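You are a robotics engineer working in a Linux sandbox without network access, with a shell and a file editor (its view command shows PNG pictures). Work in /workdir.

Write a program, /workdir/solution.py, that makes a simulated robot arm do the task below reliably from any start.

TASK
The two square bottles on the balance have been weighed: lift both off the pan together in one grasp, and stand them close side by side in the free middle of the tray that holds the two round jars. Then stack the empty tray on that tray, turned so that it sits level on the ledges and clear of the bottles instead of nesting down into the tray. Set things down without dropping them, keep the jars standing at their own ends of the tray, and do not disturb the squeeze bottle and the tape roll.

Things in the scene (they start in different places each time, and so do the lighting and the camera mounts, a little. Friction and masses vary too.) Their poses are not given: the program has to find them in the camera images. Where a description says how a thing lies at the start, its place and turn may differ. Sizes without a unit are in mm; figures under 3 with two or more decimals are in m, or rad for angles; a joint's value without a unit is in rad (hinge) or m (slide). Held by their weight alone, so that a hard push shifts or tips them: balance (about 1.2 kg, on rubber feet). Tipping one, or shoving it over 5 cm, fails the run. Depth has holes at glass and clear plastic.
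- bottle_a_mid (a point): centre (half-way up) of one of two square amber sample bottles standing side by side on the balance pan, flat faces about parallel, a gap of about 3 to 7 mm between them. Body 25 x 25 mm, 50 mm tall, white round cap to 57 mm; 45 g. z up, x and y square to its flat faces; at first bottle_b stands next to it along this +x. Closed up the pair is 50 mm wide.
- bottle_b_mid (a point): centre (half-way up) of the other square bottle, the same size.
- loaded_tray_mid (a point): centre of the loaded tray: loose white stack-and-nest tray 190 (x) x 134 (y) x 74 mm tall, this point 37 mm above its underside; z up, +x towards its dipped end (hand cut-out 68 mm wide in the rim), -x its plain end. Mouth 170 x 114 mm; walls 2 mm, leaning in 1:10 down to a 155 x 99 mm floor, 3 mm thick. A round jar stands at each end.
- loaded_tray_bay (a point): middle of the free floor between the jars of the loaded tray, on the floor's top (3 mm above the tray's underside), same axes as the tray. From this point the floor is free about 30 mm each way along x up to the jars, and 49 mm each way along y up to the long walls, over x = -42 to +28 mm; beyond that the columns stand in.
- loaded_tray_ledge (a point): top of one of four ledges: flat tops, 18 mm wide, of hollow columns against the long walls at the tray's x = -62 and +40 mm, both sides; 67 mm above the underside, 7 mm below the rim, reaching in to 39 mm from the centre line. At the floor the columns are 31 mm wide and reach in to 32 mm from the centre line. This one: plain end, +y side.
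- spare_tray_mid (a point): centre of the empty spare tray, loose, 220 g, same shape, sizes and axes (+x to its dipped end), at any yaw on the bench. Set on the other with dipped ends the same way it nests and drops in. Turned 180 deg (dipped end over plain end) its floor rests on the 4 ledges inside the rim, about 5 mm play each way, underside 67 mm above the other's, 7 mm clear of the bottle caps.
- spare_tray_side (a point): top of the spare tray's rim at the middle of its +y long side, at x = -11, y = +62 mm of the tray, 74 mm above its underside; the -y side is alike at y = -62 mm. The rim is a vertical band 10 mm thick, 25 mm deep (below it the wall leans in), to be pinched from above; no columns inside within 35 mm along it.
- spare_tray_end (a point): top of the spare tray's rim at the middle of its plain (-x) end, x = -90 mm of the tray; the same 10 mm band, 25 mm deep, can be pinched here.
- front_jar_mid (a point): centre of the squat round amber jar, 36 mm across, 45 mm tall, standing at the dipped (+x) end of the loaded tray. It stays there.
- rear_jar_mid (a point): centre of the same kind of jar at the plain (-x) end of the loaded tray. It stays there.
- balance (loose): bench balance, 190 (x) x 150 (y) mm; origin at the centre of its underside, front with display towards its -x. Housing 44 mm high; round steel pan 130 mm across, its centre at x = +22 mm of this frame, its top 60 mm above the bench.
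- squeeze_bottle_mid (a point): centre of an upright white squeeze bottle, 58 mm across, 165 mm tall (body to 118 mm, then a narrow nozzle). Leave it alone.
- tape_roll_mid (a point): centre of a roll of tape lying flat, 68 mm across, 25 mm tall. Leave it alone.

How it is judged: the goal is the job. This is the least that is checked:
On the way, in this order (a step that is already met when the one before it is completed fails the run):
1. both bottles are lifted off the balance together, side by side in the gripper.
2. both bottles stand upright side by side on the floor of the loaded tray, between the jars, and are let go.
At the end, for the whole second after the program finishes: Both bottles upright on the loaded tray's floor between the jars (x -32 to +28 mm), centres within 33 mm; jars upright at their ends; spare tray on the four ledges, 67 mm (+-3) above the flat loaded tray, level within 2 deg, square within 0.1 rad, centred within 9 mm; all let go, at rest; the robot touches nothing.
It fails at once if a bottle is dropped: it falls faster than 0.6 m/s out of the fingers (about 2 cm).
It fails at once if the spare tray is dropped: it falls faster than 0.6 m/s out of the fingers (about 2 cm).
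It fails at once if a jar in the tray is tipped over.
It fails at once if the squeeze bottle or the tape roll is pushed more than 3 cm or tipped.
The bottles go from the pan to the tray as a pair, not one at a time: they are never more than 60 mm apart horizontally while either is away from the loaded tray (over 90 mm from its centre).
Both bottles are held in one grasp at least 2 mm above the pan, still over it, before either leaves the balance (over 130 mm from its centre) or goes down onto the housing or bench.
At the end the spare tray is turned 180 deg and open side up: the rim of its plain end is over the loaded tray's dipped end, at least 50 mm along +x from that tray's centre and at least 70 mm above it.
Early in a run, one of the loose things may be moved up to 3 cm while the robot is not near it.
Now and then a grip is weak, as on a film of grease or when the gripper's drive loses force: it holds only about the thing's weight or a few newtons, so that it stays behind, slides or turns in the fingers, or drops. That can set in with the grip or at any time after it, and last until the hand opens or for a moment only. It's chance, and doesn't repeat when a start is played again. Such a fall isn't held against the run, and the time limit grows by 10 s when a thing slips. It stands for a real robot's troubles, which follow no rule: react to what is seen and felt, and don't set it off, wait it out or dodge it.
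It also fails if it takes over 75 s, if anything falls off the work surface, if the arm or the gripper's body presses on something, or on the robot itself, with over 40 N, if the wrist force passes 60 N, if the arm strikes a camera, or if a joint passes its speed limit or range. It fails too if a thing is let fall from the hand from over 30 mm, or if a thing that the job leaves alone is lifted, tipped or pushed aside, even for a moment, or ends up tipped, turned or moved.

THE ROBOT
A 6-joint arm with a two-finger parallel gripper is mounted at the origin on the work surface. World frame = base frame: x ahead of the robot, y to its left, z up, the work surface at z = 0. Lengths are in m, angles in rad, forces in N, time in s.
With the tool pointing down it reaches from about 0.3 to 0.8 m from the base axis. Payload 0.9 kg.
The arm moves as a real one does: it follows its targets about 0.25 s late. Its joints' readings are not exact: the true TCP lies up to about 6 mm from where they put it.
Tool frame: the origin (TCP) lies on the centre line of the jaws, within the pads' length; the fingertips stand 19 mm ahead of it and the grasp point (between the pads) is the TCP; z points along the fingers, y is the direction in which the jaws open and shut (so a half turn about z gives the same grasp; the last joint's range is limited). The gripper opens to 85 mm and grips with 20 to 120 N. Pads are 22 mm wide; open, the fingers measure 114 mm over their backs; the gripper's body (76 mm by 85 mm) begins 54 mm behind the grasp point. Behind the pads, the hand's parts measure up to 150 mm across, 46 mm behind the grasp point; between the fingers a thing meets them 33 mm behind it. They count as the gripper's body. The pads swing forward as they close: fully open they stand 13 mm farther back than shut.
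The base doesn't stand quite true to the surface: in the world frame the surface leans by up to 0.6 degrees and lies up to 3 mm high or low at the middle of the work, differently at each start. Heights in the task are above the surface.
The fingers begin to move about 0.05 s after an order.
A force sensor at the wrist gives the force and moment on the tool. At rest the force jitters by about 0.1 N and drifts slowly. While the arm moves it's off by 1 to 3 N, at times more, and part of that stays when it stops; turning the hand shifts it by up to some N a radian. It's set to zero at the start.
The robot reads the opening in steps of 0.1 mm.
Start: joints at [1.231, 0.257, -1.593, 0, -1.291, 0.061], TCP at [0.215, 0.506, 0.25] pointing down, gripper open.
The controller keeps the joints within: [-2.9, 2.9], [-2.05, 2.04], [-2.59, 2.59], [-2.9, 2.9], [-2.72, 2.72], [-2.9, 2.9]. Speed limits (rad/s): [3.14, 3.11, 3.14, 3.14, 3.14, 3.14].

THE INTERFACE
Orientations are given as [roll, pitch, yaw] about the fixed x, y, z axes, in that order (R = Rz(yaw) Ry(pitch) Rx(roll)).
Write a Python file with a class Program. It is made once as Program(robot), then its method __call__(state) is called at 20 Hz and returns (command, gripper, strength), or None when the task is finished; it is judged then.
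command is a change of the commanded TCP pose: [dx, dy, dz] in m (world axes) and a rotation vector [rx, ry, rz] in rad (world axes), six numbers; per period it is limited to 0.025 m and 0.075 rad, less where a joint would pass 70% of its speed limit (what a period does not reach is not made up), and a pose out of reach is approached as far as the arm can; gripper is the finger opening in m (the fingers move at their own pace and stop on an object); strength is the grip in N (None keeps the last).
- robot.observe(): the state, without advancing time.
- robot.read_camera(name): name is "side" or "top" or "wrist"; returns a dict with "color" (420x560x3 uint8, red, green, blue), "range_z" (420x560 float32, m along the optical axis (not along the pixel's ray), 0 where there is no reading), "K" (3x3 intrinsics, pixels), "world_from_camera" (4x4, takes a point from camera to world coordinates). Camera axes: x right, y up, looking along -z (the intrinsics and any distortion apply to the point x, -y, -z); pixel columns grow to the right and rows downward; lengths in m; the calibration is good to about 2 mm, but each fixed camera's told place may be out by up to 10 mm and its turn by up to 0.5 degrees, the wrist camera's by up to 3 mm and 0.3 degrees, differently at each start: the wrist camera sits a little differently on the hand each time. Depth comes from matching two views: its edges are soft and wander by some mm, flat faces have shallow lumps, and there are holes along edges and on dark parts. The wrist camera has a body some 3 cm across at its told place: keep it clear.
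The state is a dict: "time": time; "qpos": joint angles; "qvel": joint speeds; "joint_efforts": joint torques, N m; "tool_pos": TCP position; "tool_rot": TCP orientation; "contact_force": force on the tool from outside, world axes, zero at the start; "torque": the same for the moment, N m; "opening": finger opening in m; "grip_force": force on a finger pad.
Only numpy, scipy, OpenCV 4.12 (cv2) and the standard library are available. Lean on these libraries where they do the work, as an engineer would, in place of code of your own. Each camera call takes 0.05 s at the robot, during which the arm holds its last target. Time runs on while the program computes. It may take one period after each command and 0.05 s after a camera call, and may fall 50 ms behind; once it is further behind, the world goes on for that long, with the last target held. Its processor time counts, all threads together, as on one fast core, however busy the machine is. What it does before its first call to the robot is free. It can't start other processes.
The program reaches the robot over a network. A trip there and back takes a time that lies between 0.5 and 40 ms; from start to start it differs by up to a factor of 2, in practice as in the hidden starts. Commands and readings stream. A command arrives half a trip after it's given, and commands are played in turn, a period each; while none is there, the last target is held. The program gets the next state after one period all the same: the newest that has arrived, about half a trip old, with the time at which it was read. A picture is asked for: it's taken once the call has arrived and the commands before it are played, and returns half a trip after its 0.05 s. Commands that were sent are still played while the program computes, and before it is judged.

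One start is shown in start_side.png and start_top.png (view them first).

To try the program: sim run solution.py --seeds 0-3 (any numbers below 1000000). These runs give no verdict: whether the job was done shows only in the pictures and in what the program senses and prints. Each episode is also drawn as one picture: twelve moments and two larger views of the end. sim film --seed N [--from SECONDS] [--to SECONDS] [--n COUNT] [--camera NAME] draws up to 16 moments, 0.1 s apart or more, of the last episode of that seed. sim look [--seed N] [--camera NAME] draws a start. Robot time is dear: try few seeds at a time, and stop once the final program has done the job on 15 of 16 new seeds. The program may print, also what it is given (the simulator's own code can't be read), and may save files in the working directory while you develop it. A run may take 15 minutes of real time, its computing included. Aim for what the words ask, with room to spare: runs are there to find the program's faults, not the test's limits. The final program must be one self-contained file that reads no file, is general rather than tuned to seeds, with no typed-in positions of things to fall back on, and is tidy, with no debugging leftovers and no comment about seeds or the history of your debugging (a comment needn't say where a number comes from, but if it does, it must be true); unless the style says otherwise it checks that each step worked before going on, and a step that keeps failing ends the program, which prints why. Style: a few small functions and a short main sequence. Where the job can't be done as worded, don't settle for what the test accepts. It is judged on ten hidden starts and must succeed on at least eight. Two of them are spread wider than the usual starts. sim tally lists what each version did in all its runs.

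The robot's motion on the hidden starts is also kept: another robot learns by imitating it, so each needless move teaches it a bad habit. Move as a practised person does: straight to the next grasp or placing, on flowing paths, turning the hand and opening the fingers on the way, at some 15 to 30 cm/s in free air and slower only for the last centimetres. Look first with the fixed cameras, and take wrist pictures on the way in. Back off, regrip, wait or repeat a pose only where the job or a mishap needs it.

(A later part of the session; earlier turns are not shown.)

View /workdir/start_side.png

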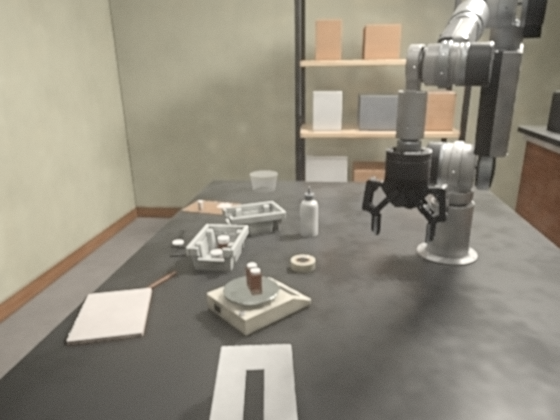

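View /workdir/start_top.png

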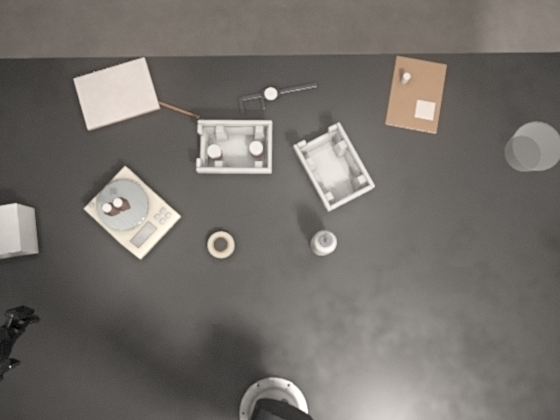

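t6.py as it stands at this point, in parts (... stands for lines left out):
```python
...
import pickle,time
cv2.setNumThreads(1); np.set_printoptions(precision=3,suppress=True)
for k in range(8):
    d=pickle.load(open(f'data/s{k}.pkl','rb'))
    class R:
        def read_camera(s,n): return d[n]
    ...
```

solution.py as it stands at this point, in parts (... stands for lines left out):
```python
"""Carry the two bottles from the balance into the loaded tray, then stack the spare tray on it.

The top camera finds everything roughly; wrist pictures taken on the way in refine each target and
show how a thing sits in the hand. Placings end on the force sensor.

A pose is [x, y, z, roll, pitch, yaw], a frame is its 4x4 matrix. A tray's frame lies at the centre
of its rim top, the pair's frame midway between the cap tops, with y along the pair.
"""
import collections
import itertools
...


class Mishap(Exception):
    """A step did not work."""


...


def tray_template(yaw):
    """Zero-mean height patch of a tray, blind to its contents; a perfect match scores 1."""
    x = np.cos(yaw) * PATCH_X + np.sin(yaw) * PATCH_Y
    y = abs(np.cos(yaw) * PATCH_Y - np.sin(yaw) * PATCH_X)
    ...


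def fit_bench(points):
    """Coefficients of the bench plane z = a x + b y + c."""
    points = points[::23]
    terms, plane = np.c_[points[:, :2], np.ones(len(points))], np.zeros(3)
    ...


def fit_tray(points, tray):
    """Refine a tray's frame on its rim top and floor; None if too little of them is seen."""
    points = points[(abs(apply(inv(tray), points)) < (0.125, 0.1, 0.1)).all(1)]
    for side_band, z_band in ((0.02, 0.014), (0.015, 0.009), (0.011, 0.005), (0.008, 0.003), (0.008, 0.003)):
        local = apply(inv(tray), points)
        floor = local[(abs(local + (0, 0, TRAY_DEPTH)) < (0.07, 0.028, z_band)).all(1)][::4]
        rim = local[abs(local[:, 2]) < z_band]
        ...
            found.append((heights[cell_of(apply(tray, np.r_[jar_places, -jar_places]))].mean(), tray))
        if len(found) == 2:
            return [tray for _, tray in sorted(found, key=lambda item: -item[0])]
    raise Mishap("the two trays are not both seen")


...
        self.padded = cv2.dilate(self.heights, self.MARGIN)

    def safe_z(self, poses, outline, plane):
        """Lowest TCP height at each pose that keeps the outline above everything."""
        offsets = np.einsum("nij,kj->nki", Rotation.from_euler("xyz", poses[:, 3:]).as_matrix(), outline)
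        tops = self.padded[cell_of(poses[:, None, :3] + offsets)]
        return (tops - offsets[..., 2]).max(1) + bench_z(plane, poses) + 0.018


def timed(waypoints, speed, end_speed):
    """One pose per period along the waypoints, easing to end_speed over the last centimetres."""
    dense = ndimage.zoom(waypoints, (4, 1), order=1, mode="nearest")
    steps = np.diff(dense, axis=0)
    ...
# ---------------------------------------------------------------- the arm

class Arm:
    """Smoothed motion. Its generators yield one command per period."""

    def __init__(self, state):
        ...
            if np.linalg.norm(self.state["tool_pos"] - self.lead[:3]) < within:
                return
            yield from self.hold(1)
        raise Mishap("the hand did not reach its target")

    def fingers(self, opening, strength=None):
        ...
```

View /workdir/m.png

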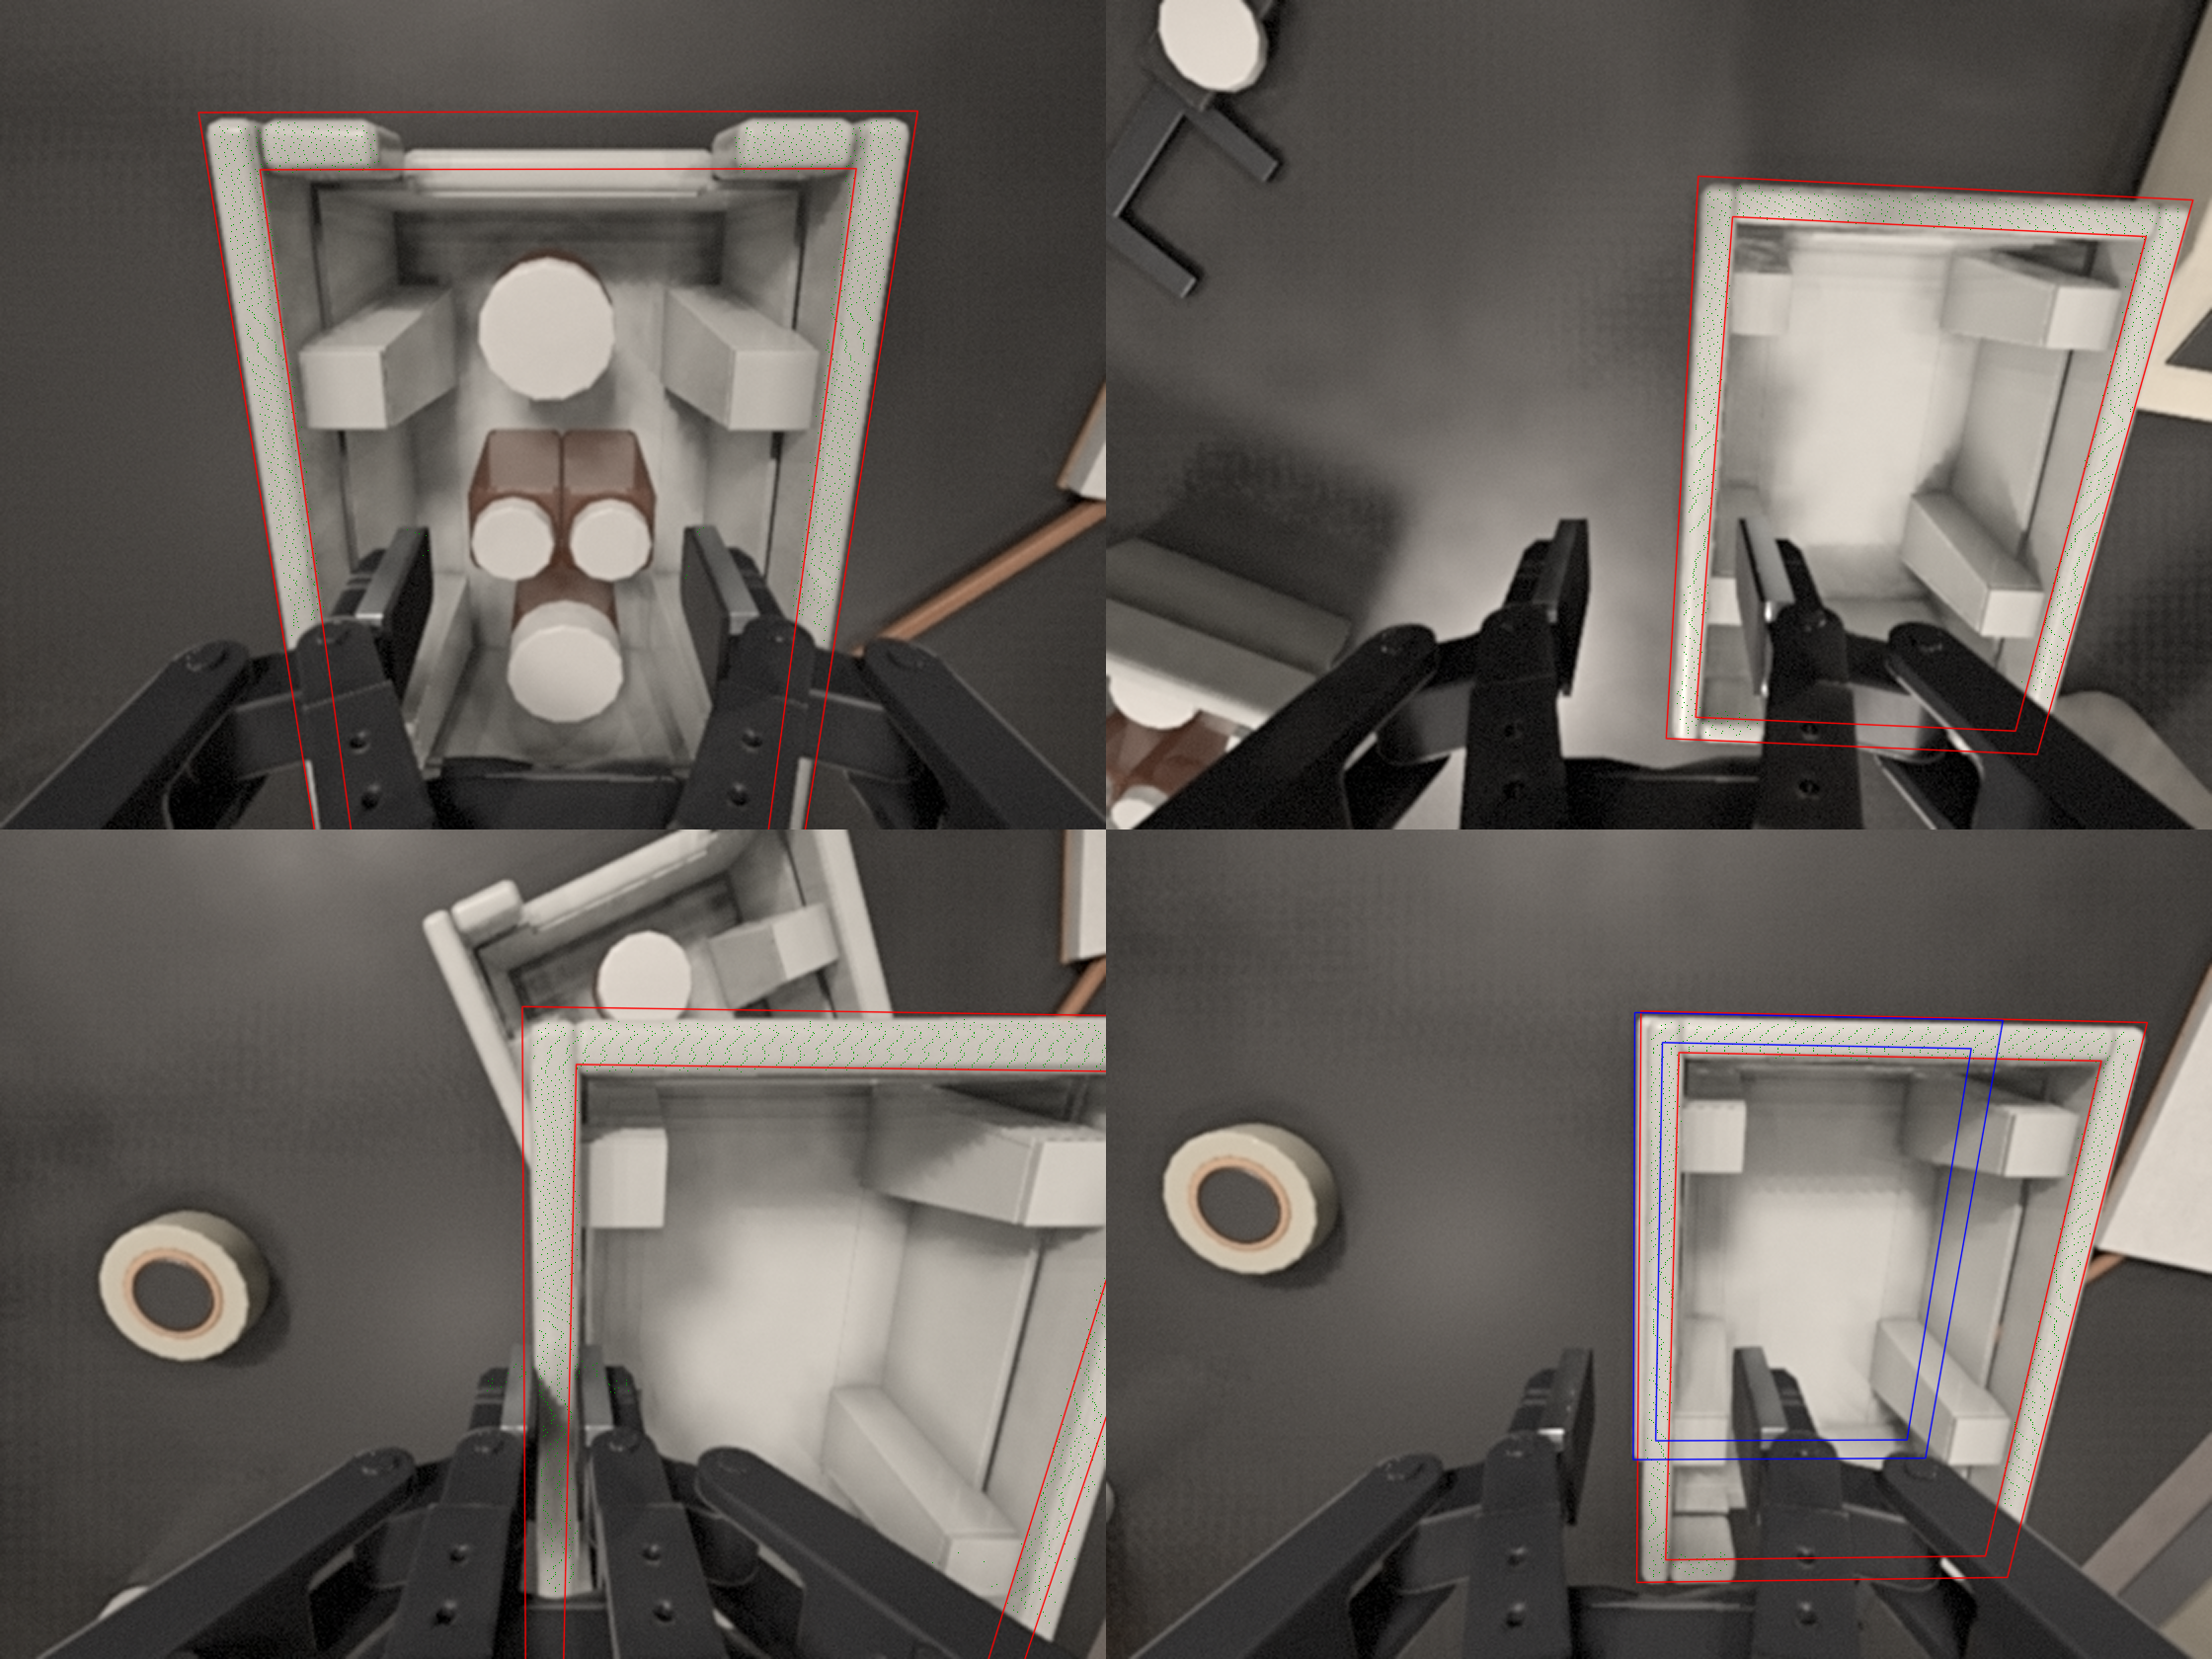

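```bash
cd /workdir; cat > solution.py <<'E'
"""Carry the two bottles from the balance into the loaded tray, then stack the spare tray on it.

The top camera finds everything roughly. Wrist pictures taken on the way in refine each target and
show how a load sits in the hand. Placings end on the force sensor and are checked by eye.

A pose is [x, y, z, roll, pitch, yaw]; a frame is its 4x4 matrix. A tray's frame lies at the centre
of its rim top. The pair's frame lies midway between the cap tops, with y along the pair.
"""
import collections
import dataclasses
import itertools

import cv2
import numpy as np
from numpy.linalg import inv, lstsq, norm
from scipy import ndimage
from scipy.spatial import ConvexHull, KDTree
from scipy.spatial.transform import Rotation

TRAY_HEIGHT, TRAY_DEPTH, STACK_RISE = 0.074, 0.071, 0.067
RIM_LINE = np.array([0.090, 0.062])  # half sizes of the rim's middle line
BOTTLE_HEIGHT, PAN_HEIGHT, SQUEEZE_HEIGHT = 0.057, 0.060, 0.165

PERIOD = 0.05
FAST, LIFT, SLOW, CREEP = 0.28, 0.16, 0.08, 0.014  # m/s
TURN_SPEED = 1.25  # rad/s
WRIST_RANGE = 2.78  # used part of the last joint's range
WRIST_OFFSET = 0.06  # the last joint is at zero when the hand's yaw is its bearing plus this
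REACH = 0.81
TRIES = 4


class Mishap(Exception):
    """A step did not work."""


# ---------------------------------------------------------------- geometry

def frame(pose):
    matrix = np.eye(4)
    matrix[:3, :3] = Rotation.from_euler("xyz", pose[3:]).as_matrix()
    matrix[:3, 3] = pose[:3]
    return matrix


def wrap(angle):
    return (angle + np.pi) % (2 * np.pi) - np.pi


def yaw_of(matrix):
    return np.arctan2(matrix[1, 0], matrix[0, 0])


def tilt_of(matrix):
    return np.arccos(min(abs(matrix[2, 2]), 1.0))


def apply(matrix, points):
    return points @ matrix[:3, :3].T + matrix[:3, 3]


def up(height):
    return np.array([0, 0, height, 0, 0, 0])


def neutral_yaw(xy):
    return np.arctan2(xy[1], xy[0]) + WRIST_OFFSET


def tool_pose(tool, near_yaw=None):
    """Pose of a downward tool frame: roll near pi, yaw near near_yaw or the last joint's middle."""
    roll, pitch, yaw = Rotation.from_matrix(tool[:3, :3]).as_euler("xyz")
    near_yaw = neutral_yaw(tool[:2, 3]) if near_yaw is None else near_yaw
    return np.r_[tool[:3, 3], roll % (2 * np.pi), pitch, near_yaw + wrap(yaw - near_yaw)]


STACKED = frame([0, 0, STACK_RISE, 0, 0, np.pi])  # the spare tray in the loaded tray's frame
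# The pair in the loaded tray's frame, either way round. It stands across the tray, where the fingers have room.
BAYS = [frame([-0.002, 0, BOTTLE_HEIGHT - TRAY_DEPTH, 0, 0, flip]) for flip in (0, np.pi)]
# High on the bottles, so that the knuckles stay above the tray's rim.
PAIR_GRASPS = [frame([0, 0, -0.015, np.pi, 0, flip]) for flip in (0, np.pi)]
# The rim's two sides, then its plain end, each with the hand either way round.
RIM_GRASPS = [frame([x, y, -0.002, np.pi, 0, yaw + flip])
              for x, y, yaw in ((-0.003, 0.062, 0), (-0.003, -0.062, 0), (-0.090, 0, np.pi / 2))
              for flip in (0, np.pi)]
# Lowest points of the hand's parts and of the loads, each in its own frame.
FINGERTIPS = np.array([[0, y, 0.019] for y in (-0.035, 0, 0.035)])
HAND_BODY = np.array([[0, -0.05, -0.028], [0, 0.05, -0.028], [-0.04, 0, -0.054], [0.04, 0, -0.054],
                      [0.09, 0, -0.1]])
PAIR_BASE = np.array([[0, y, -BOTTLE_HEIGHT] for y in (-0.02, 0.02)])
TRAY_BASE = np.array([[x, y, -TRAY_HEIGHT] for x in np.linspace(-0.09, 0.09, 5)
                      for y in np.linspace(-0.062, 0.062, 4)])


# ---------------------------------------------------------------- seeing

CELL = 0.005
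MAP_CORNER, MAP_SHAPE = np.array([-0.35, -0.75]), (270, 300)
HALF_PATCH = 24
PATCH_X, PATCH_Y = np.mgrid[-HALF_PATCH:HALF_PATCH + 1, -HALF_PATCH:HALF_PATCH + 1] * CELL

View = collections.namedtuple("View", "points eye tool")  # a wrist picture, in world coordinates


def tray_template(yaw):
    """Zero-mean height patch of a tray, blind to its contents; a perfect match scores 1."""
    x = np.cos(yaw) * PATCH_X + np.sin(yaw) * PATCH_Y
    y = abs(np.cos(yaw) * PATCH_Y - np.sin(yaw) * PATCH_X)
    outside = (abs(x) > 0.095) | (y > 0.067)
    dip = (x > 0.083) & (y < 0.034)
    rim = (abs(x) > 0.083) | (y > 0.055)
    ledge = (y > 0.039) & (abs(abs(x + 0.011) - 0.051) < 0.011)
    height = np.select([outside, dip, rim, ledge], [0, 0.045, TRAY_HEIGHT, STACK_RISE])
    height = ndimage.gaussian_filter(height, 0.8)
    used = (abs(x) < 0.105) & (y < 0.077) & (np.hypot(np.maximum(abs(x) - 0.05, 0), y) > 0.025)
    template = (height - height[used].mean()) * used
    return np.float32(template / (template ** 2).sum())


TEMPLATE_YAWS = np.radians(np.arange(0, 360, 5))
TEMPLATES = [tray_template(yaw) for yaw in TEMPLATE_YAWS]


def point_cloud(shot, max_step=np.inf, stride=1):
    """World points of a picture, without those on depth steps larger than max_step."""
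    depth, k = shot["range_z"], shot["K"]
    box = np.ones((3, 3), np.uint8)
    step = cv2.dilate(depth, box) - cv2.erode(np.where(depth > 0, depth, np.float32(9)), box)
    rows, cols = np.array(np.nonzero((depth > 0) & (step < max_step)))[:, ::stride]
    z = depth[rows, cols]
    return apply(shot["world_from_camera"],
                 np.c_[(cols - k[0, 2]) / k[0, 0] * z, (k[1, 2] - rows) / k[1, 1] * z, -z])


def fit_bench(points):
    """Coefficients of the bench plane z = a x + b y + c."""
    points = points[::23]
    terms, plane = np.c_[points[:, :2], np.ones(len(points))], np.zeros(3)
    for band in (0.035, 0.01, 0.006, 0.004):
        on = abs(terms @ plane - points[:, 2]) < band
        plane = lstsq(terms[on], points[on, 2])[0]
    return plane


def bench_z(plane, xy):
    return xy[..., :2] @ plane[:2] + plane[2]


def cell_of(xy):
    cell = np.rint((xy[..., :2] - MAP_CORNER) / CELL).astype(int)
    return tuple(np.clip(cell[..., axis], 0, MAP_SHAPE[axis] - 1) for axis in (0, 1))


def height_map(xy, heights):
    grid = np.zeros(MAP_SHAPE, np.float32)
    np.maximum.at(grid, cell_of(xy), np.float32(heights))
    return grid


def match_tray(heights, xy, radius, yaw_range):
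    """Best (score, xy, yaw) of the tray template in a window of a height map."""
    low = np.maximum(np.array(cell_of(xy - radius)) - HALF_PATCH, 0)
    high = np.array(cell_of(xy + radius)) + HALF_PATCH + 1
    window = heights[low[0]:high[0], low[1]:high[1]]
    window = np.where(window > TRAY_HEIGHT + 0.025, 0, window)
    tried = np.nonzero(abs(wrap(TEMPLATE_YAWS)) <= yaw_range)[0]
    scores = np.array([cv2.matchTemplate(window, TEMPLATES[n], cv2.TM_CCORR) for n in tried])
    n, *cell = np.unravel_index(scores.argmax(), scores.shape)
    return scores.max(), MAP_CORNER + (low + cell + HALF_PATCH) * CELL, TEMPLATE_YAWS[tried[n]]


def fit_tray(view, tray):
    """Refine a tray's frame on its rim top and floor; None if too little of them is seen.

    The depth image's scale is slightly off, so a stretch about the camera is fitted as well.
    """
    points = view.points[(abs(apply(inv(tray), view.points)) < (0.12, 0.09, 0.1)).all(1)]
    stretch = 0.0
    for side_band, z_band in ((0.013, 0.02), (0.013, 0.009), (0.01, 0.005), (0.008, 0.003), (0.008, 0.003)):
        local, eye = apply(inv(tray), points), apply(inv(tray), view.eye)[:2]
        floor = local[(abs(local + (0, 0, TRAY_DEPTH)) < (0.07, 0.028, z_band)).all(1)][::4]
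        rim = local[abs(local[:, 2]) < z_band]
        rim[:, :2] += stretch * (rim[:, :2] - eye)
        outside = abs(rim[:, :2]) - RIM_LINE
        in_corner = abs(outside[:, 0] - outside[:, 1]) < 0.008
        in_dip = (rim[:, 0] > 0) & (abs(rim[:, 1]) < 0.036)
        keep = (abs(outside.max(1)) < side_band) & ~in_corner & ~in_dip
        rim, outside = rim[keep], outside[keep]
        on_end = outside[:, 0] > outside[:, 1]
        end_seen = len(np.unique(rim[on_end, 1] // CELL)) * CELL
        side_seen = len(np.unique(rim[~on_end, 0] // CELL)) * CELL
        if end_seen < 0.02 or side_seen < 0.06 or len(floor) < 20:
            return None
        normal = np.sign(rim[:, :2]) * np.c_[on_end, ~on_end]
        terms = np.c_[normal, normal[:, 1] * rim[:, 0] - normal[:, 0] * rim[:, 1],
                      (normal * (eye - rim[:, :2])).sum(1)]
        x, y, yaw, more = lstsq(np.r_[terms, [[0, 0, 0, 0.3]]], np.r_[outside.max(1), -0.3 * stretch])[0]
        flat = np.r_[rim, floor]
        terms = np.c_[np.ones(len(flat)), flat[:, 1], -flat[:, 0], np.arange(len(flat)) >= len(rim)]
        z, roll, pitch, _ = lstsq(terms, flat[:, 2])[0]
        tray, stretch = tray @ frame([x, y, z, roll, pitch, yaw]), stretch + more
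    return tray if abs(stretch) < 0.06 else None


def find_tray(view, guess, radius=0.05, yaw_range=0.3):
    """The frame of the tray that lies near guess, or None."""
    local = apply(inv(guess), view.points)
    local = local[(abs(local[:, :2]) < radius + 0.12).all(1) & (abs(local[:, 2] + 0.025) < 0.05)]
    score, xy, yaw = match_tray(height_map(local, local[:, 2] + TRAY_HEIGHT), np.zeros(2), radius, yaw_range)
    return fit_tray(view, guess @ frame([*xy, 0, 0, 0, yaw])) if score > 0.25 else None


def find_pair(view, guess, radius=0.07):
    """The frame of the two upright bottles nearest to guess, from their caps, or None."""
    offset = view.points - guess[:3, 3]
    points = view.points[(norm(offset[:, :2], axis=1) < radius) & (abs(offset[:, 2]) < 0.025)]
    pitch = 0.0015
    cell = tuple(((points[:, :2] - guess[:2, 3] + radius) / pitch).astype(int).T)
    seen = np.zeros([int(2 * radius / pitch) + 1] * 2, bool)
    seen[cell] = True
    labels, count = ndimage.label(ndimage.binary_opening(ndimage.binary_fill_holes(seen), np.ones((3, 3))))
    caps = []
    for label in range(1, count + 1):
        blob = points[labels[cell] == label]
        if len(blob) > 20:
            top = blob[blob[:, 2] > np.percentile(blob[:, 2], 80) - 0.003]
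            if all(0.012 < size < 0.027 for size in np.ptp(top[:, :2], axis=0)):
                caps.append(top.mean(0))
    pairs = [(a, b) for a, b in itertools.combinations(caps, 2) if 0.02 < norm((a - b)[:2]) < 0.048]
    if not pairs:
        return None
    a, b = min(pairs, key=lambda pair: norm(np.mean(pair, axis=0) - guess[:3, 3]))
    turn = np.arctan2(b[1] - a[1], b[0] - a[0]) - np.pi / 2 - yaw_of(guess)
    return frame([*(a + b) / 2, 0, 0, yaw_of(guess) + wrap(2 * turn) / 2])


def survey_pair(points, plane, heights):
    """Rough frame of the pair, from above: the caps that stand over the round pan."""
    disc = np.float32(np.hypot(PATCH_X, PATCH_Y) < 0.063)
    cover = cv2.filter2D(np.float32(abs(heights - PAN_HEIGHT) < 0.009), -1, disc / disc.sum())
    pan = MAP_CORNER + np.array(np.unravel_index(cover.argmax(), MAP_SHAPE)) * CELL
    points = points[norm(points[:, :2] - pan, axis=1) < 0.065]
    caps = points[abs(points[:, 2] - bench_z(plane, points) - PAN_HEIGHT - BOTTLE_HEIGHT) < 0.017, :2]
    if cover.max() < 0.4 or len(caps) < 20:
        raise Mishap("no bottles are seen on a balance")
    along, xy = np.linalg.eigh(np.cov(caps.T))[1][:, 1], caps.mean(0)
    z = bench_z(plane, xy) + PAN_HEIGHT + BOTTLE_HEIGHT
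    return frame([*xy, z, 0, 0, np.arctan2(along[1], along[0]) - np.pi / 2])


def survey_trays(plane, heights):
    """Rough frames of the loaded and the spare tray, from above: hollows in a rim, with jars or without."""
    walls = ndimage.binary_closing(heights > 0.025, np.ones((3, 3)), iterations=8)
    labels, _ = ndimage.label(ndimage.binary_fill_holes(walls) & (heights < 0.025))
    jar_places = np.array(list(itertools.product((-0.06, -0.05, 0.05, 0.06), (-0.008, 0, 0.008), [0])))
    found = []
    for label in 1 + np.argsort(-np.bincount(labels.ravel())[1:])[:6]:
        centre = MAP_CORNER + np.argwhere(labels == label).mean(0) * CELL
        score, xy, yaw = match_tray(heights, centre, 0.035, np.pi)
        if score > 0.6 and all(norm(xy - other[:2, 3]) > 0.1 for other in found):
            found.append(frame([*xy, bench_z(plane, xy) + TRAY_HEIGHT, 0, 0, yaw]))
        if len(found) == 2:
            return sorted(found, key=lambda tray: -heights[cell_of(apply(tray, jar_places))].mean())
    raise Mishap("the two trays are not both seen")


def search_pair(view, xy, plane):
    """The pair standing anywhere around xy, on the bench or on something, or None."""
    for lift in (PAN_HEIGHT + 0.01, PAN_HEIGHT / 2, 0.005, -0.015):
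        pair = find_pair(view, frame([*xy, bench_z(plane, xy) + BOTTLE_HEIGHT + lift, 0, 0, 0]), 0.2)
        if pair is not None:
            return pair
    return None


def search_spare(view, xy, plane):
    """The empty tray lying open side up anywhere around xy, flat or propped on something, or None."""
    points = view.points[norm(view.points[:, :2] - xy, axis=1) < 0.25]
    raised = points[points[:, 2] - bench_z(plane, points) > 0.008]
    floors = [(np.r_[xy, bench_z(plane, xy)], np.array([0, 0, 1.0]))]
    if len(raised) > 200:
        patches = raised[KDTree(raised).query(raised[::len(raised) // 200], 150)[1]]
        centres = patches.mean(1)
        normals = np.linalg.svd(patches - centres[:, None], full_matrices=False)[2][:, 2]
        normals *= np.sign(normals[:, 2:])
        alike = (normals @ normals.T > 0.995) & (abs(((centres - centres[:, None]) * normals).sum(2)) < 0.004)
        alike &= normals[:, 2] > 0.75
        while len(floors) < 6 and alike.any():
            group = alike[alike.sum(1).argmax()].copy()
            floors.append((centres[group].mean(0), normals[group].mean(0)))
            alike[:, group] = False
    for centre, normal in floors:
        roll, pitch = -np.arcsin(normal[1]), np.arctan2(normal[0], normal[2])
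        guess = frame([*centre, roll, pitch, 0]) @ frame(up(TRAY_DEPTH))
        rest = view
        for _ in range(2):
            tray = find_tray(rest, guess, 0.17, np.pi)
            if tray is None:
                break
            local = abs(apply(inv(tray), rest.points) + (0, 0, 0.025))
            if (local < (0.06, 0.02, 0.02)).all(1).sum() < 50:
                return tray
            rest = rest._replace(points=rest.points[~(local < (0.1, 0.072, 0.06)).all(1)])
    return None


# ---------------------------------------------------------------- planning

class Obstacles:
    """Heights that the hand and its load must clear, with a margin for things that get moved."""

    MARGIN = np.uint8(np.hypot(*np.mgrid[-8:9, -8:9]) * CELL <= 0.04)
    XY = MAP_CORNER + np.moveaxis(np.indices(MAP_SHAPE), 0, -1) * CELL

    def __init__(self, heights, pair):
        self.heights = heights.copy()
        self.heights[ndimage.binary_dilation(heights > 0.2, iterations=8)] = 0  # the arm itself
        self.heights[self.heights > 0.1] = SQUEEZE_HEIGHT  # its nozzle is too thin to show
        self.set(pair, (0.035, 0.05), PAN_HEIGHT + BOTTLE_HEIGHT)

    def set(self, centre, half_size, height):
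        """Set the height of a rectangle around a frame; the squeeze bottle beside it stays."""
        share = abs((self.XY - centre[:2, 3]) @ centre[:2, :2]) / half_size
        self.heights[(share.max(-1) < 1) & ((self.heights < SQUEEZE_HEIGHT) | (share.max(-1) < 0.8))] = height
        self.padded = cv2.dilate(self.heights, self.MARGIN)

    def safe_z(self, poses, outline, plane):
        """Lowest TCP height at each pose that keeps the outline above everything."""
        offsets = np.einsum("nij,kj->nki", Rotation.from_euler("xyz", poses[:, 3:]).as_matrix(), outline)
        tops = self.padded[cell_of(poses[:, None, :3] + offsets)]
        return (tops - offsets[..., 2]).max(1) + bench_z(plane, poses) + 0.02


def route(start, end, safe_z, arch):
    """Waypoints of the shortest of a few curves from start to end that stay above safe_z."""
    span = norm((end - start)[:2])
    if span < 0.03 and abs(end[5] - start[5]) < 0.3:
        return np.array([start, end])
    share = np.linspace(0, 1, 30)
    chord = start + share[:, None] * (end - start)
    chord[:, 2] += min(arch, 0.15 * span) * np.sin(np.pi * share)
    straight = norm(chord[:, :2], axis=1)
    round_base = np.linspace(straight[0], straight[-1], len(share))
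    routes = []
    for roundness in (0.3, 0.65, 1.0, 1.4):
        poses = chord.copy()
        poses[:, :2] *= (np.minimum(straight + roundness * (round_base - straight), REACH) / straight)[:, None]
        profile = np.c_[share, np.maximum(chord[:, 2], safe_z(poses))]
        hull = np.sort(ConvexHull(np.r_[profile, [[0, -1], [1, -1]]]).vertices)[:-2]
        poses[:, 2] = np.interp(share, *profile[hull].T)
        routes.append(np.r_[[start], poses, [end]])
    return min(routes, key=lambda poses: norm(np.diff(poses[:, :3], axis=0), axis=1).sum())


def timed(waypoints, speed, end_speed):
    """One pose per period along the waypoints, easing to end_speed over the last centimetres."""
    dense = np.concatenate([np.linspace(a, b, 8, endpoint=False) for a, b in itertools.pairwise(waypoints)]
                           + [waypoints[-1:]])
    steps = np.diff(dense, axis=0)
    length, turn = norm(steps[:, :3], axis=1), norm(steps[:, 3:], axis=1)
    left = np.cumsum(length[::-1])[::-1] - length / 2
    pace = np.minimum(speed, np.sqrt(end_speed ** 2 + 0.8 * left))
    times = np.r_[0, np.cumsum(np.maximum(length / pace, turn / TURN_SPEED))]
    ticks = np.linspace(0, times[-1], max(round(times[-1] / PERIOD), 1) + 1)[1:]
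    return np.array([np.interp(ticks, times, column) for column in dense.T]).T


def effort(start, tools):
    """Rough time from the start pose through the tool frames; infinite if one is out of reach."""
    poses = [tool_pose(tool) for tool in tools]
    if any(norm(pose[:2]) > REACH or abs(pose[5] - neutral_yaw(pose)) > WRIST_RANGE for pose in poses):
        return np.inf
    steps = np.diff([start, *poses], axis=0)
    return np.hypot(norm(steps[:, :3], axis=1) / FAST, steps[:, 5] / TURN_SPEED).sum()


def cheapest(plans):
    cost, *plan = min(plans, key=lambda plan: plan[0])
    if cost == np.inf:
        raise Mishap("no grasp is within reach")
    return plan


# ---------------------------------------------------------------- the arm

class Arm:
    """Smoothed motion. Its generators yield one command per period."""

    def __init__(self, state):
        self.state = state
        self.opening, self.strength = state["opening"], None
        self.watch = None  # called every period; raises Mishap to break off a move
        self.sent = tool_pose(self.tool())
        self.trail = collections.deque([self.sent] * 6, 6)

    @property
    def lead(self):
        """The latest waypoint. The commanded pose is the mean of the last few."""
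        return self.trail[-1]

    def tool(self):
        return frame(np.r_[self.state["tool_pos"], self.state["tool_rot"]])

    def follow(self, poses):
        for pose in poses:
            self.trail.append(pose)
            step = np.mean(self.trail, axis=0) - self.sent
            step /= max(1, norm(step[:3]) / 0.02, norm(step[3:]) / 0.072)
            turn = (Rotation.from_euler("xyz", (self.sent + step)[3:])
                    * Rotation.from_euler("xyz", self.sent[3:]).inv())
            self.sent = self.sent + step
            yield np.r_[step[:3], turn.as_rotvec()], self.opening, self.strength
            if self.watch:
                self.watch()

    def line(self, end, speed, end_speed=None):
        yield from self.follow(timed(np.array([self.lead, end]), speed, end_speed or speed))

    def hold(self, periods):
        yield from self.follow([self.lead] * periods)

    def halt(self, pose):
        """Forget the waypoints still being smoothed and make for pose."""
        self.trail.extend([pose] * self.trail.maxlen)

    def arrive(self, within):
        for _ in range(30):
            if norm(self.state["tool_pos"] - self.lead[:3]) < within:
                return
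            yield from self.hold(1)
        raise Mishap("the hand did not reach its target")

    def lower(self, poses, force, lowest):
        """Follow poses down to the height lowest; True if something pushes back with force first."""
        readings = []
        for pose in itertools.chain(poses, [poses[-1]] * 20):
            height = self.state["tool_pos"][2]
            readings.append(self.state["contact_force"][2])
            if len(readings) > 3 and readings[-1] - np.median(readings[-16:-2]) > force:
                self.halt(np.r_[pose[:2], height - 0.0015, pose[3:]])
                return True
            if height < lowest:
                break
            yield from self.follow([pose])
        return False

    def touch_down(self, goal, early, speed):
        """Lower towards goal, creeping from early above it; returns how far above goal it ended."""
        near = goal + up(min(early, self.lead[2] - goal[2]))
        poses = np.r_[timed(np.array([self.lead, near]), speed, 0.03),
                      timed(np.array([near, goal - up(0.012)]), CREEP, CREEP)]
        if not (yield from self.lower(poses, 3.5, goal[2] - 0.005)):
            self.halt(goal - up(0.006))
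        return self.state["tool_pos"][2] - goal[2]

    def close(self, strength):
        self.opening, self.strength = 0.0, strength
        yield from self.hold(3)
        for _ in range(20):
            before = self.state["opening"]
            yield from self.hold(1)
            if self.state["grip_force"] > 0.8 * strength or abs(self.state["opening"] - before) < 0.0002:
                return

    def release(self, opening, rise):
        """Open the fingers and rise clear."""
        self.watch, self.opening = None, opening
        for _ in range(20):
            if self.state["opening"] > opening - 0.022 and self.state["grip_force"] < 1:
                break
            yield from self.hold(1)
        yield from self.line(self.lead + up(rise), LIFT)


# ---------------------------------------------------------------- the job

@dataclasses.dataclass
class Load:
    """A thing to be moved."""
    name: str
    frame: np.ndarray  # where it was last seen standing
    find: object  # find(view, guess): its frame near guess, or None
    search: object  # search(view, xy, plane): its frame after a fall, or None
    base: np.ndarray
    half_size: tuple
    width: float  # between the fingers
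    open_before: float
    open_after: float
    strength: float
    home: np.ndarray = None  # where it can be put back
    held: np.ndarray = None  # its frame in the tool frame, while it is in the hand
    lost_at: np.ndarray = None  # where to search for it


class Program:
    def __init__(self, robot):
        self.robot = robot
        self.arm = None
        self.steps = self.main()

    def __call__(self, state):
        self.arm = self.arm or Arm(state)
        self.arm.state = state
        return next(self.steps, None)

    def main(self):
        try:
            self.survey()
            yield from self.persist(self.move_bottles, self.pair)
            yield from self.persist(self.stack_tray, self.spare)
        except Mishap as why:
            print("Stopped:", why)

    def survey(self):
        points = point_cloud(self.robot.read_camera("top"))
        self.plane = fit_bench(points)
        heights = height_map(points, points[:, 2] - bench_z(self.plane, points))
        pair = survey_pair(points, self.plane, heights)
        self.loaded, spare = survey_trays(self.plane, heights)
        self.loaded_seen_from = None  # the hand's yaw at the last close look at the loaded tray
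        self.obstacles = Obstacles(heights, pair)
        self.pair = Load("the pair of bottles", pair, find_pair, search_pair, PAIR_BASE, (0.05, 0.06),
                         width=0.05, open_before=0.08, open_after=0.062, strength=30)
        self.spare = Load("the spare tray", spare, find_tray, search_spare, TRAY_BASE, (0.11, 0.082),
                          width=0.01, open_before=0.036, open_after=0.032, strength=80)
        self.camera_from_tool = inv(self.robot.read_camera("wrist")["world_from_camera"]) @ self.arm.tool()

    def move_bottles(self):
        if not self.pair_in_bay():
            grasp, bay = self.plan_bottles()
            yield from self.pick(self.pair, grasp)
            yield from self.carry(self.pair, lambda: self.loaded @ bay, 0.1, self.see_loaded)
            yield from self.arm.line(self.arm.lead - up(0.03), SLOW)
            view = self.look()
            self.see_held(self.pair, view)
            self.see_loaded(view)
            yield from self.set_down(self.pair, self.loaded @ bay, 0.004, LIFT, rise=0.09)
            view = self.look()
            self.see_loaded(view)
            if not (self.see(self.pair, view) and self.pair_in_bay()):
                raise Mishap("the bottles do not stand side by side between the jars")

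    def stack_tray(self):
        if not self.stacked():
            if self.loaded_seen_from is None:
                yield from self.look_again_at_loaded()
            yield from self.pick(self.spare, self.plan_tray())
            yield from self.carry(self.spare, lambda: self.loaded @ STACKED, 0.032)
            self.loaded_seen_from = None
            yield from self.set_down(self.spare, self.loaded @ STACKED, 0.008, SLOW, rise=0.06)
            yield from self.arm.arrive(0.012)
            if not (self.see(self.spare, self.look()) and self.stacked()):
                raise Mishap("the spare tray does not sit level on the ledges")

    def pair_in_bay(self):
        error = inv(self.loaded @ BAYS[0]) @ self.pair.frame
        print("bay error", tool_pose(error, 0))
        return (abs(error[:3, 3]) < (0.015, 0.022, 0.005)).all() and abs(error[0, 1]) < 0.7

    def stacked(self):
        error = inv(self.loaded @ STACKED) @ self.spare.frame
        print("stack error", tool_pose(error, 0))
        return (abs(error[:3, 3]) < (0.007, 0.007, 0.004)).all() and tilt_of(error) < 0.03 > abs(yaw_of(error)) - 0.05

    # Choosing grasps

    def rim_grasps(self, seen_from):
        """Each rim grasp with its tool frames for picking and stacking, and a penalty in seconds.

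        The camera's mounting error cancels if the hand stacks at the yaw it saw the loaded tray from.
        """
        for grasp in RIM_GRASPS:
            pick, place = self.spare.frame @ grasp, self.loaded @ STACKED @ grasp
            poses = np.array([tool_pose(pick), tool_pose(place)])
            crowding = (self.obstacles.safe_z(poses, HAND_BODY, self.plane) - poses[:, 2]).clip(0).sum()
            turned = 0 if seen_from is None else abs(wrap(yaw_of(place) - seen_from))
            yield grasp, [pick, place], 60 * crowding + 3 * turned + 3 * (grasp[1, 3] == 0)

    def plan_bottles(self):
        plans = []
        for grasp, bay in itertools.product(PAIR_GRASPS, BAYS):
            tools = [self.pair.frame @ grasp, self.loaded @ bay @ grasp]
            plans += [(effort(self.arm.lead, tools + later) + penalty, grasp, bay)
                      for _, later, penalty in self.rim_grasps(yaw_of(tools[1]))]
        return cheapest(plans)

    def plan_tray(self):
        return cheapest((effort(self.arm.lead, tools) + penalty, grasp)
                        for grasp, tools, penalty in self.rim_grasps(self.loaded_seen_from))[0]

    # Looking

    def look(self):
        """Take a wrist picture, leave the hand out of it, and update the bench's height."""
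        shot = self.robot.read_camera("wrist")
        tool = shot["world_from_camera"] @ self.camera_from_tool
        points = point_cloud(shot, 0.008, 2)
        x, y, z = apply(inv(tool), points).T
        fingers = (abs(x) < 0.025) & (abs(y) > self.arm.state["opening"] / 2 - 0.002) & (abs(y) < 0.08) & (z < 0.022)
        points = points[~fingers & (z > -0.026)]
        above = points[::9, 2] - bench_z(self.plane, points[::9])
        if np.mean(abs(above) < 0.025) > 0.1:
            self.plane[2] += np.median(above[abs(above) < 0.025])
        return View(points, shot["world_from_camera"][:3, 3], tool)

    def see(self, load, view):
        found = load.find(view, load.frame)
        print("see", load.name, found is not None and tool_pose(found, 0))
        if found is not None:
            load.frame = found
        return found is not None

    def see_held(self, load, view):
        found = load.find(view, view.tool @ load.held, 0.035)
        print("held", found is not None and tool_pose(inv(view.tool) @ found, 0))
        if found is not None:
            load.held = inv(view.tool) @ found
        return found is not None

    def see_loaded(self, view):
        found = find_tray(view, self.loaded)
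        print("loaded", found is not None and tool_pose(found, 0))
        if found is None or tilt_of(found) > 0.04:
            return False
        self.loaded, self.loaded_seen_from = found, yaw_of(view.tool)
        return True

    # Moving

    def travel(self, tool, entry, see, load=None):
        """Go to entry above the frame tool(), which see(view) refines from pictures on the way in."""
        arm, planned = self.arm, tool_pose(tool())
        outline = np.r_[FINGERTIPS, HAND_BODY] if load is None else np.r_[HAND_BODY, apply(load.held, load.base)]
        path = timed(route(arm.lead, planned + up(entry), lambda poses: self.obstacles.safe_z(poses, outline, self.plane),
                           arch=0.03 if load is None else 0), FAST, SLOW)
        yield from arm.follow(path[:-6])
        if len(path) > 10:
            see(self.look())
        last = path[-6:]
        yield from arm.follow(last + np.linspace(0, tool_pose(tool(), planned[5]) - planned, len(last) + 1)[1:])
        for _ in range(4):
            seen = see(self.look())
            target = tool_pose(tool(), planned[5]) + up(entry)
            if norm(target[:2] - arm.lead[:2]) > 0.004:
                yield from arm.line(target, LIFT)
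            if seen:
                return
            yield from arm.hold(3)
        raise Mishap("the wrist camera does not see what it should")

    def pick(self, load, grasp):
        arm = self.arm

        def target():
            return tool_pose(load.frame @ grasp, arm.lead[5])

        arm.opening, load.lost_at = load.open_before, load.frame[:2, 3]
        yield from self.travel(lambda: load.frame @ grasp, 0.06, lambda view: self.see(load, view))
        yield from arm.line(target() + up(0.035), SLOW)
        self.see(load, self.look())
        goal = target()
        if (yield from arm.lower(timed(np.array([arm.lead, goal]), SLOW, SLOW), 8, goal[2] + 0.006)):
            raise Mishap(f"the fingers ran into something at {load.name}")
        yield from arm.close(load.strength)
        print("grip", arm.state["opening"], arm.state["grip_force"])
        if abs(arm.state["opening"] - load.width) > 0.004 or arm.state["grip_force"] < load.strength / 2:
            raise Mishap(f"no firm grip on {load.name}")
        standing_on = load.frame[2, 3] + load.base[0, 2] - bench_z(self.plane, load.frame[:2, 3])
        self.obstacles.set(load.frame, load.half_size, max(standing_on, 0))
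        if load.home is None:
            load.home = load.frame
        load.held, arm.watch = inv(grasp), lambda: self.feel(load, goal)
        yield from arm.line(goal + up(0.035), LIFT)

    def feel(self, load, picked_at=None):
        """Break off if the load is gone, or if the grip is weak while it can still be put straight back."""
        state = self.arm.state
        if state["opening"] < load.width - 0.007:
            load.lost_at, load.held = (self.arm.tool() @ load.held)[:2, 3], None
            raise Mishap(f"{load.name} slipped out of the fingers")
        if state["grip_force"] < load.strength / 2:
            print("WEAK", state["grip_force"], state["opening"])
            self.arm.strength = 120
            if picked_at is not None and norm(state["tool_pos"][:2] - picked_at[:2]) < 0.006:
                raise Mishap(f"the grip on {load.name} went weak")

    def carry(self, load, place, entry, see_place=lambda view: True):
        """Take the load to entry above the frame place(), minding how it sits in the hand."""
        def see(view):
            return self.see_held(load, view) & see_place(view)

        yield from self.travel(lambda: place() @ inv(load.held), entry, see, load)

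    def set_down(self, load, place, early, speed, rise):
        height = yield from self.arm.touch_down(tool_pose(place @ inv(load.held), self.arm.lead[5]), early, speed)
        print("touch", height)
        load.frame, load.held, load.lost_at = place, None, place[:2, 3]
        yield from self.arm.release(load.open_after, rise)

    # Mishaps

    def persist(self, step, load):
        for attempt in range(1, TRIES + 1):
            try:
                return (yield from step())
            except Mishap as why:
                print(f"Try {attempt}: {why}")
                yield from self.let_go(load)
                if attempt < TRIES:
                    yield from self.find_again(load)
        raise Mishap(f"{load.name} could not be placed in {TRIES} tries")

    def let_go(self, load):
        """Stop, put back what is still in the hand, and open the fingers."""
        arm = self.arm
        arm.halt(arm.sent)
        if load.held is not None:
            arm.watch = lambda: self.feel(load)
            try:
                if norm((arm.tool() @ load.held - load.frame)[:2, 3]) > 0.02:
                    load.frame = load.home
                    yield from self.carry(load, lambda: load.home, 0.04)
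                yield from self.set_down(load, load.frame, 0.01, SLOW, rise=0.02)
            except Mishap as why:
                print(why)
                arm.halt(arm.sent)
        if load.held is None:
            yield from arm.release(load.open_before, 0.02)

    def find_again(self, load):
        """Look for the load from above where it was lost."""
        arm = self.arm
        fell = norm(load.lost_at - load.frame[:2, 3]) > 0.03
        for height in (0.3,) if fell else (0.19, 0.3):
            yaw = arm.lead[5]
            xy = load.lost_at - (0.04 * np.array([np.cos(yaw), np.sin(yaw)]) if height > 0.2 else 0)
            xy = xy * min(1, 0.77 / norm(xy)) if height > 0.2 else arm.lead[:2]
            yield from arm.line(np.r_[arm.lead[:2], max(arm.lead[2], 0.19), np.pi, 0, yaw], FAST)
            yield from arm.line(np.r_[xy, max(height, arm.lead[2]), np.pi, 0, yaw], FAST, SLOW)
            yield from arm.arrive(0.02)
            view = self.look()
            found = load.search(view, load.lost_at, self.plane) if height > 0.2 else load.find(view, load.frame)
            print("again", found is not None and tool_pose(found, 0))
            if found is not None:
                load.frame = found
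                if fell:
                    self.loaded_seen_from = None
                return
        raise Mishap(f"{load.name} is not to be seen standing upright")

    def look_again_at_loaded(self):
        """Measure the loaded tray anew, first taking the spare tray off it if need be."""
        spare = self.spare
        if norm((spare.frame - self.loaded)[:2, 3]) < 0.12:
            grasp, = cheapest((effort(self.arm.lead, [tools[0], spare.home @ grasp]) + penalty, grasp)
                              for grasp, tools, penalty in self.rim_grasps(None))
            yield from self.pick(spare, grasp)
            yield from self.carry(spare, lambda: spare.home, 0.04)
            yield from self.set_down(spare, spare.home, 0.008, SLOW, rise=0.05)
        self.obstacles.set(spare.frame, spare.half_size, spare.frame[2, 3])
        stacking = self.plan_tray()
        above = frame([0, 0, 0, np.pi, 0, yaw_of(STACKED @ stacking)])
        yield from self.travel(lambda: self.loaded @ above, 0.07, self.see_loaded)
        yield from self.arm.arrive(0.01)
        self.see_loaded(self.look())
E
cat > t6.py <<'E'
from solution import *
import pickle,time
cv2.setNumThreads(1); np.set_printoptions(precision=4,suppress=True,linewidth=170)
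for k in range(8):
    d=pickle.load(open(f'data/s{k}.pkl','rb'))
    class R:
        def read_camera(s,n): return d[n]
    p=Program(R()); t=time.process_time(); p(d['state']); print(round(time.process_time()-t,3),[np.r_[f[:3,3],yaw_of(f)] for f in (p.pair.frame,p.loaded,p.spare.frame)])
# replay recorded pictures
for f in ('35816','34572'):
  d=pickle.load(open(f'data/r{f}.pkl','rb'))
  class R:
    q=list(d['pics'])
    def read_camera(s,n): return s.q.pop(0)[2]
  p=Program(R()); p(d['log'][0][0]); import solution; solution.print=lambda *a:None
  while R.q:
    p.arm.state=R.q[0][1]; tt=R.q[0][1]['time']; t=time.process_time(); v=p.look()
    out=[]
    for n,r in (('pair',find_pair(v,p.pair.frame)),('bay',find_pair(v,p.loaded@BAYS[0]@frame(up(.004)))),('L',find_tray(v,p.loaded)),('S',find_tray(v,p.spare.frame)),('St',find_tray(v,p.loaded@STACKED))):
        if r is not None: out+=[n,np.r_[r[:3,3],Rotation.from_matrix(r[:3,:3]).as_euler('xyz')]]
    if p.arm.state['opening']<.012:
        for g in RIM_GRASPS[:4]:
            r=find_tray(v,v.tool@inv(g),.035)
            if r is not None: r=g@inv(v.tool)@r;out+=['H',np.r_[r[:3,3],Rotation.from_matrix(r[:3,:3]).as_euler('xyz')]]
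    print('%.2f %.3f'%(tt,time.process_time()-t),*out)
E
OMP_NUM_THREADS=1 python3 t6.py | grep -v "bay error"
```

```text
1.09 [array([ 0.5767, -0.2932,  0.1175, -0.1234]), array([0.65  , 0.23  , 0.0783, 2.0071]), array([ 0.58  , -0.085 ,  0.076 ,  2.4435])]
1.157 [array([0.5836, 0.3397, 0.1142, 0.3421]), array([ 0.605 , -0.215 ,  0.0728,  1.8326]), array([0.485 , 0.03  , 0.0711, 0.8727])]
0.674 [array([ 0.6421, -0.0493,  0.1235,  0.7671]), array([ 0.595 ,  0.28  ,  0.0831, -0.3491]), array([ 0.46  , -0.37  ,  0.0767,  2.9671])]
0.646 [array([0.5578, 0.2315, 0.1142, 0.0203]), array([ 0.53  , -0.285 ,  0.0677,  1.0472]), array([ 0.655 , -0.045 ,  0.0681, -2.2689])]
0.655 [array([ 0.5489, -0.0098,  0.1119,  0.6211]), array([ 0.625 ,  0.245 ,  0.0678, -0.6109]), array([ 0.46  , -0.345 ,  0.0701, -1.6581])]
0.677 [array([ 0.481 , -0.3137,  0.1104,  0.7078]), array([0.605 , 0.015 , 0.0704, 1.7453]), array([ 0.395 ,  0.38  ,  0.0739, -2.0071])]
0.846 [array([ 0.6504, -0.2206,  0.122 , -0.0002]), array([ 0.535 , -0.02  ,  0.0788, -1.5708]), array([ 0.445 ,  0.22  ,  0.0782, -0.3491])]
0.666 [array([ 0.582 , -0.2304,  0.1184,  1.0068]), array([ 0.485 ,  0.315 ,  0.0784, -0.6981]), array([0.605 , 0.015 , 0.0775, 2.9671])]
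3.50 0.126 pair [ 0.5723 -0.2917  0.1224  0.      0.     -0.1403] S [ 0.5787 -0.0967  0.0808 -0.0082  0.0003  2.4575]
3.82 0.126 pair [ 0.5735 -0.2928  0.1227  0.      0.     -0.163 ] S [ 0.5792 -0.0969  0.0797  0.007   0.0134  2.4654]
4.18 0.123 pair [ 0.5739 -0.2938  0.1228  0.      0.     -0.1322] S [ 0.5808 -0.0998  0.0808 -0.0081 -0.0011  2.4616]
7.60 0.131 L [ 0.6416  0.2342  0.0825 -0.001  -0.0042  2.0575]
7.92 0.139 L [ 0.6411  0.2338  0.0823 -0.0028 -0.0056  2.0612]
8.43 0.129 L [ 0.6408  0.234   0.0823 -0.003  -0.0054  2.0598]
10.63 0.144 bay [0.6419 0.2342 0.0683 0.     0.     2.044 ] L [ 0.6408  0.2345  0.0809 -0.0031 -0.0153  2.0619]
12.69 0.143 L [ 0.6397  0.2358  0.0824  0.0079 -0.005   2.0536]
13.00 0.148 S [ 0.5767 -0.0946  0.0774 -0.0363  0.0145  2.4461]
13.46 0.143 S [ 0.5772 -0.095   0.0793 -0.0173  0.0031  2.4572]
17.12 0.318 bay [0.6428 0.233  0.0691 0.     0.     1.9217] L [ 0.6411  0.2331  0.0825 -0.0002 -0.0062  2.0581] H [ 0.009   0.0007 -0.0058 -0.0326  0.0202 -0.0035]
17.43 0.324 L [ 0.641   0.2333  0.0825  0.0009 -0.0033  2.0601] H [ 0.009   0.0006 -0.0057 -0.031   0.0199 -0.004 ]
19.84 0.135 St [ 0.6453  0.2354  0.1487 -0.0037  0.0097 -1.0798]
1.98 0.139 pair [ 0.5618  0.2279  0.1185  0.      0.     -0.0032]
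2.30 0.137 pair [0.5633 0.2276 0.1187 0.     0.     0.0143]
2.66 0.153 pair [0.5646 0.2272 0.1188 0.     0.     0.0011]
6.08 0.211 L [ 0.5351 -0.2933  0.0733  0.038  -0.0468  1.0203] S [ 0.6847 -0.0629  0.0735 -0.0066 -0.0184 -2.2681]
6.38 0.187 L [ 0.5373 -0.2945  0.0723  0.0016 -0.0394  1.0444]
6.90 0.159 L [ 0.5363 -0.2935  0.0755  0.003   0.0015  1.0228]
9.06 0.169 bay [ 0.5361 -0.2946  0.062   0.      0.      1.043 ] L [ 0.5366 -0.2933  0.0732  0.0014 -0.0268  1.0219]
10.07 0.130 S [ 0.6843 -0.0615  0.0744 -0.0009 -0.005  -2.2624]
10.38 0.139 S [ 0.6829 -0.062   0.0742  0.005  -0.0083 -2.2678]
10.83 0.135 S [ 0.6834 -0.0608  0.0743  0.0018  0.0013 -2.2621]
13.44 0.236 S [ 0.682  -0.0607  0.0743  0.0019 -0.0065 -2.2613]
13.75 0.230 bay [ 0.5373 -0.2937  0.062   0.      0.      0.9851] L [ 0.5362 -0.2923  0.0734 -0.004  -0.0256  1.0288]
14.01 0.251 bay [ 0.5371 -0.294   0.0621  0.      0.      0.9891] L [ 0.5369 -0.2921  0.0753 -0.0023 -0.0015  1.0275]
14.27 0.224 bay [ 0.537  -0.2943  0.062   0.      0.      1.0247] L [ 0.537  -0.293   0.075  -0.0037 -0.0084  1.0352]
14.53 0.288 bay [ 0.5371 -0.2942  0.0619  0.      0.      1.0226] L [ 0.5372 -0.293   0.0745 -0.0064 -0.0156  1.0404]
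14.79 0.316 bay [ 0.537  -0.2942  0.0619  0.      0.      1.0194] L [ 0.5372 -0.2931  0.0741 -0.0096 -0.0207  1.045 ]
```

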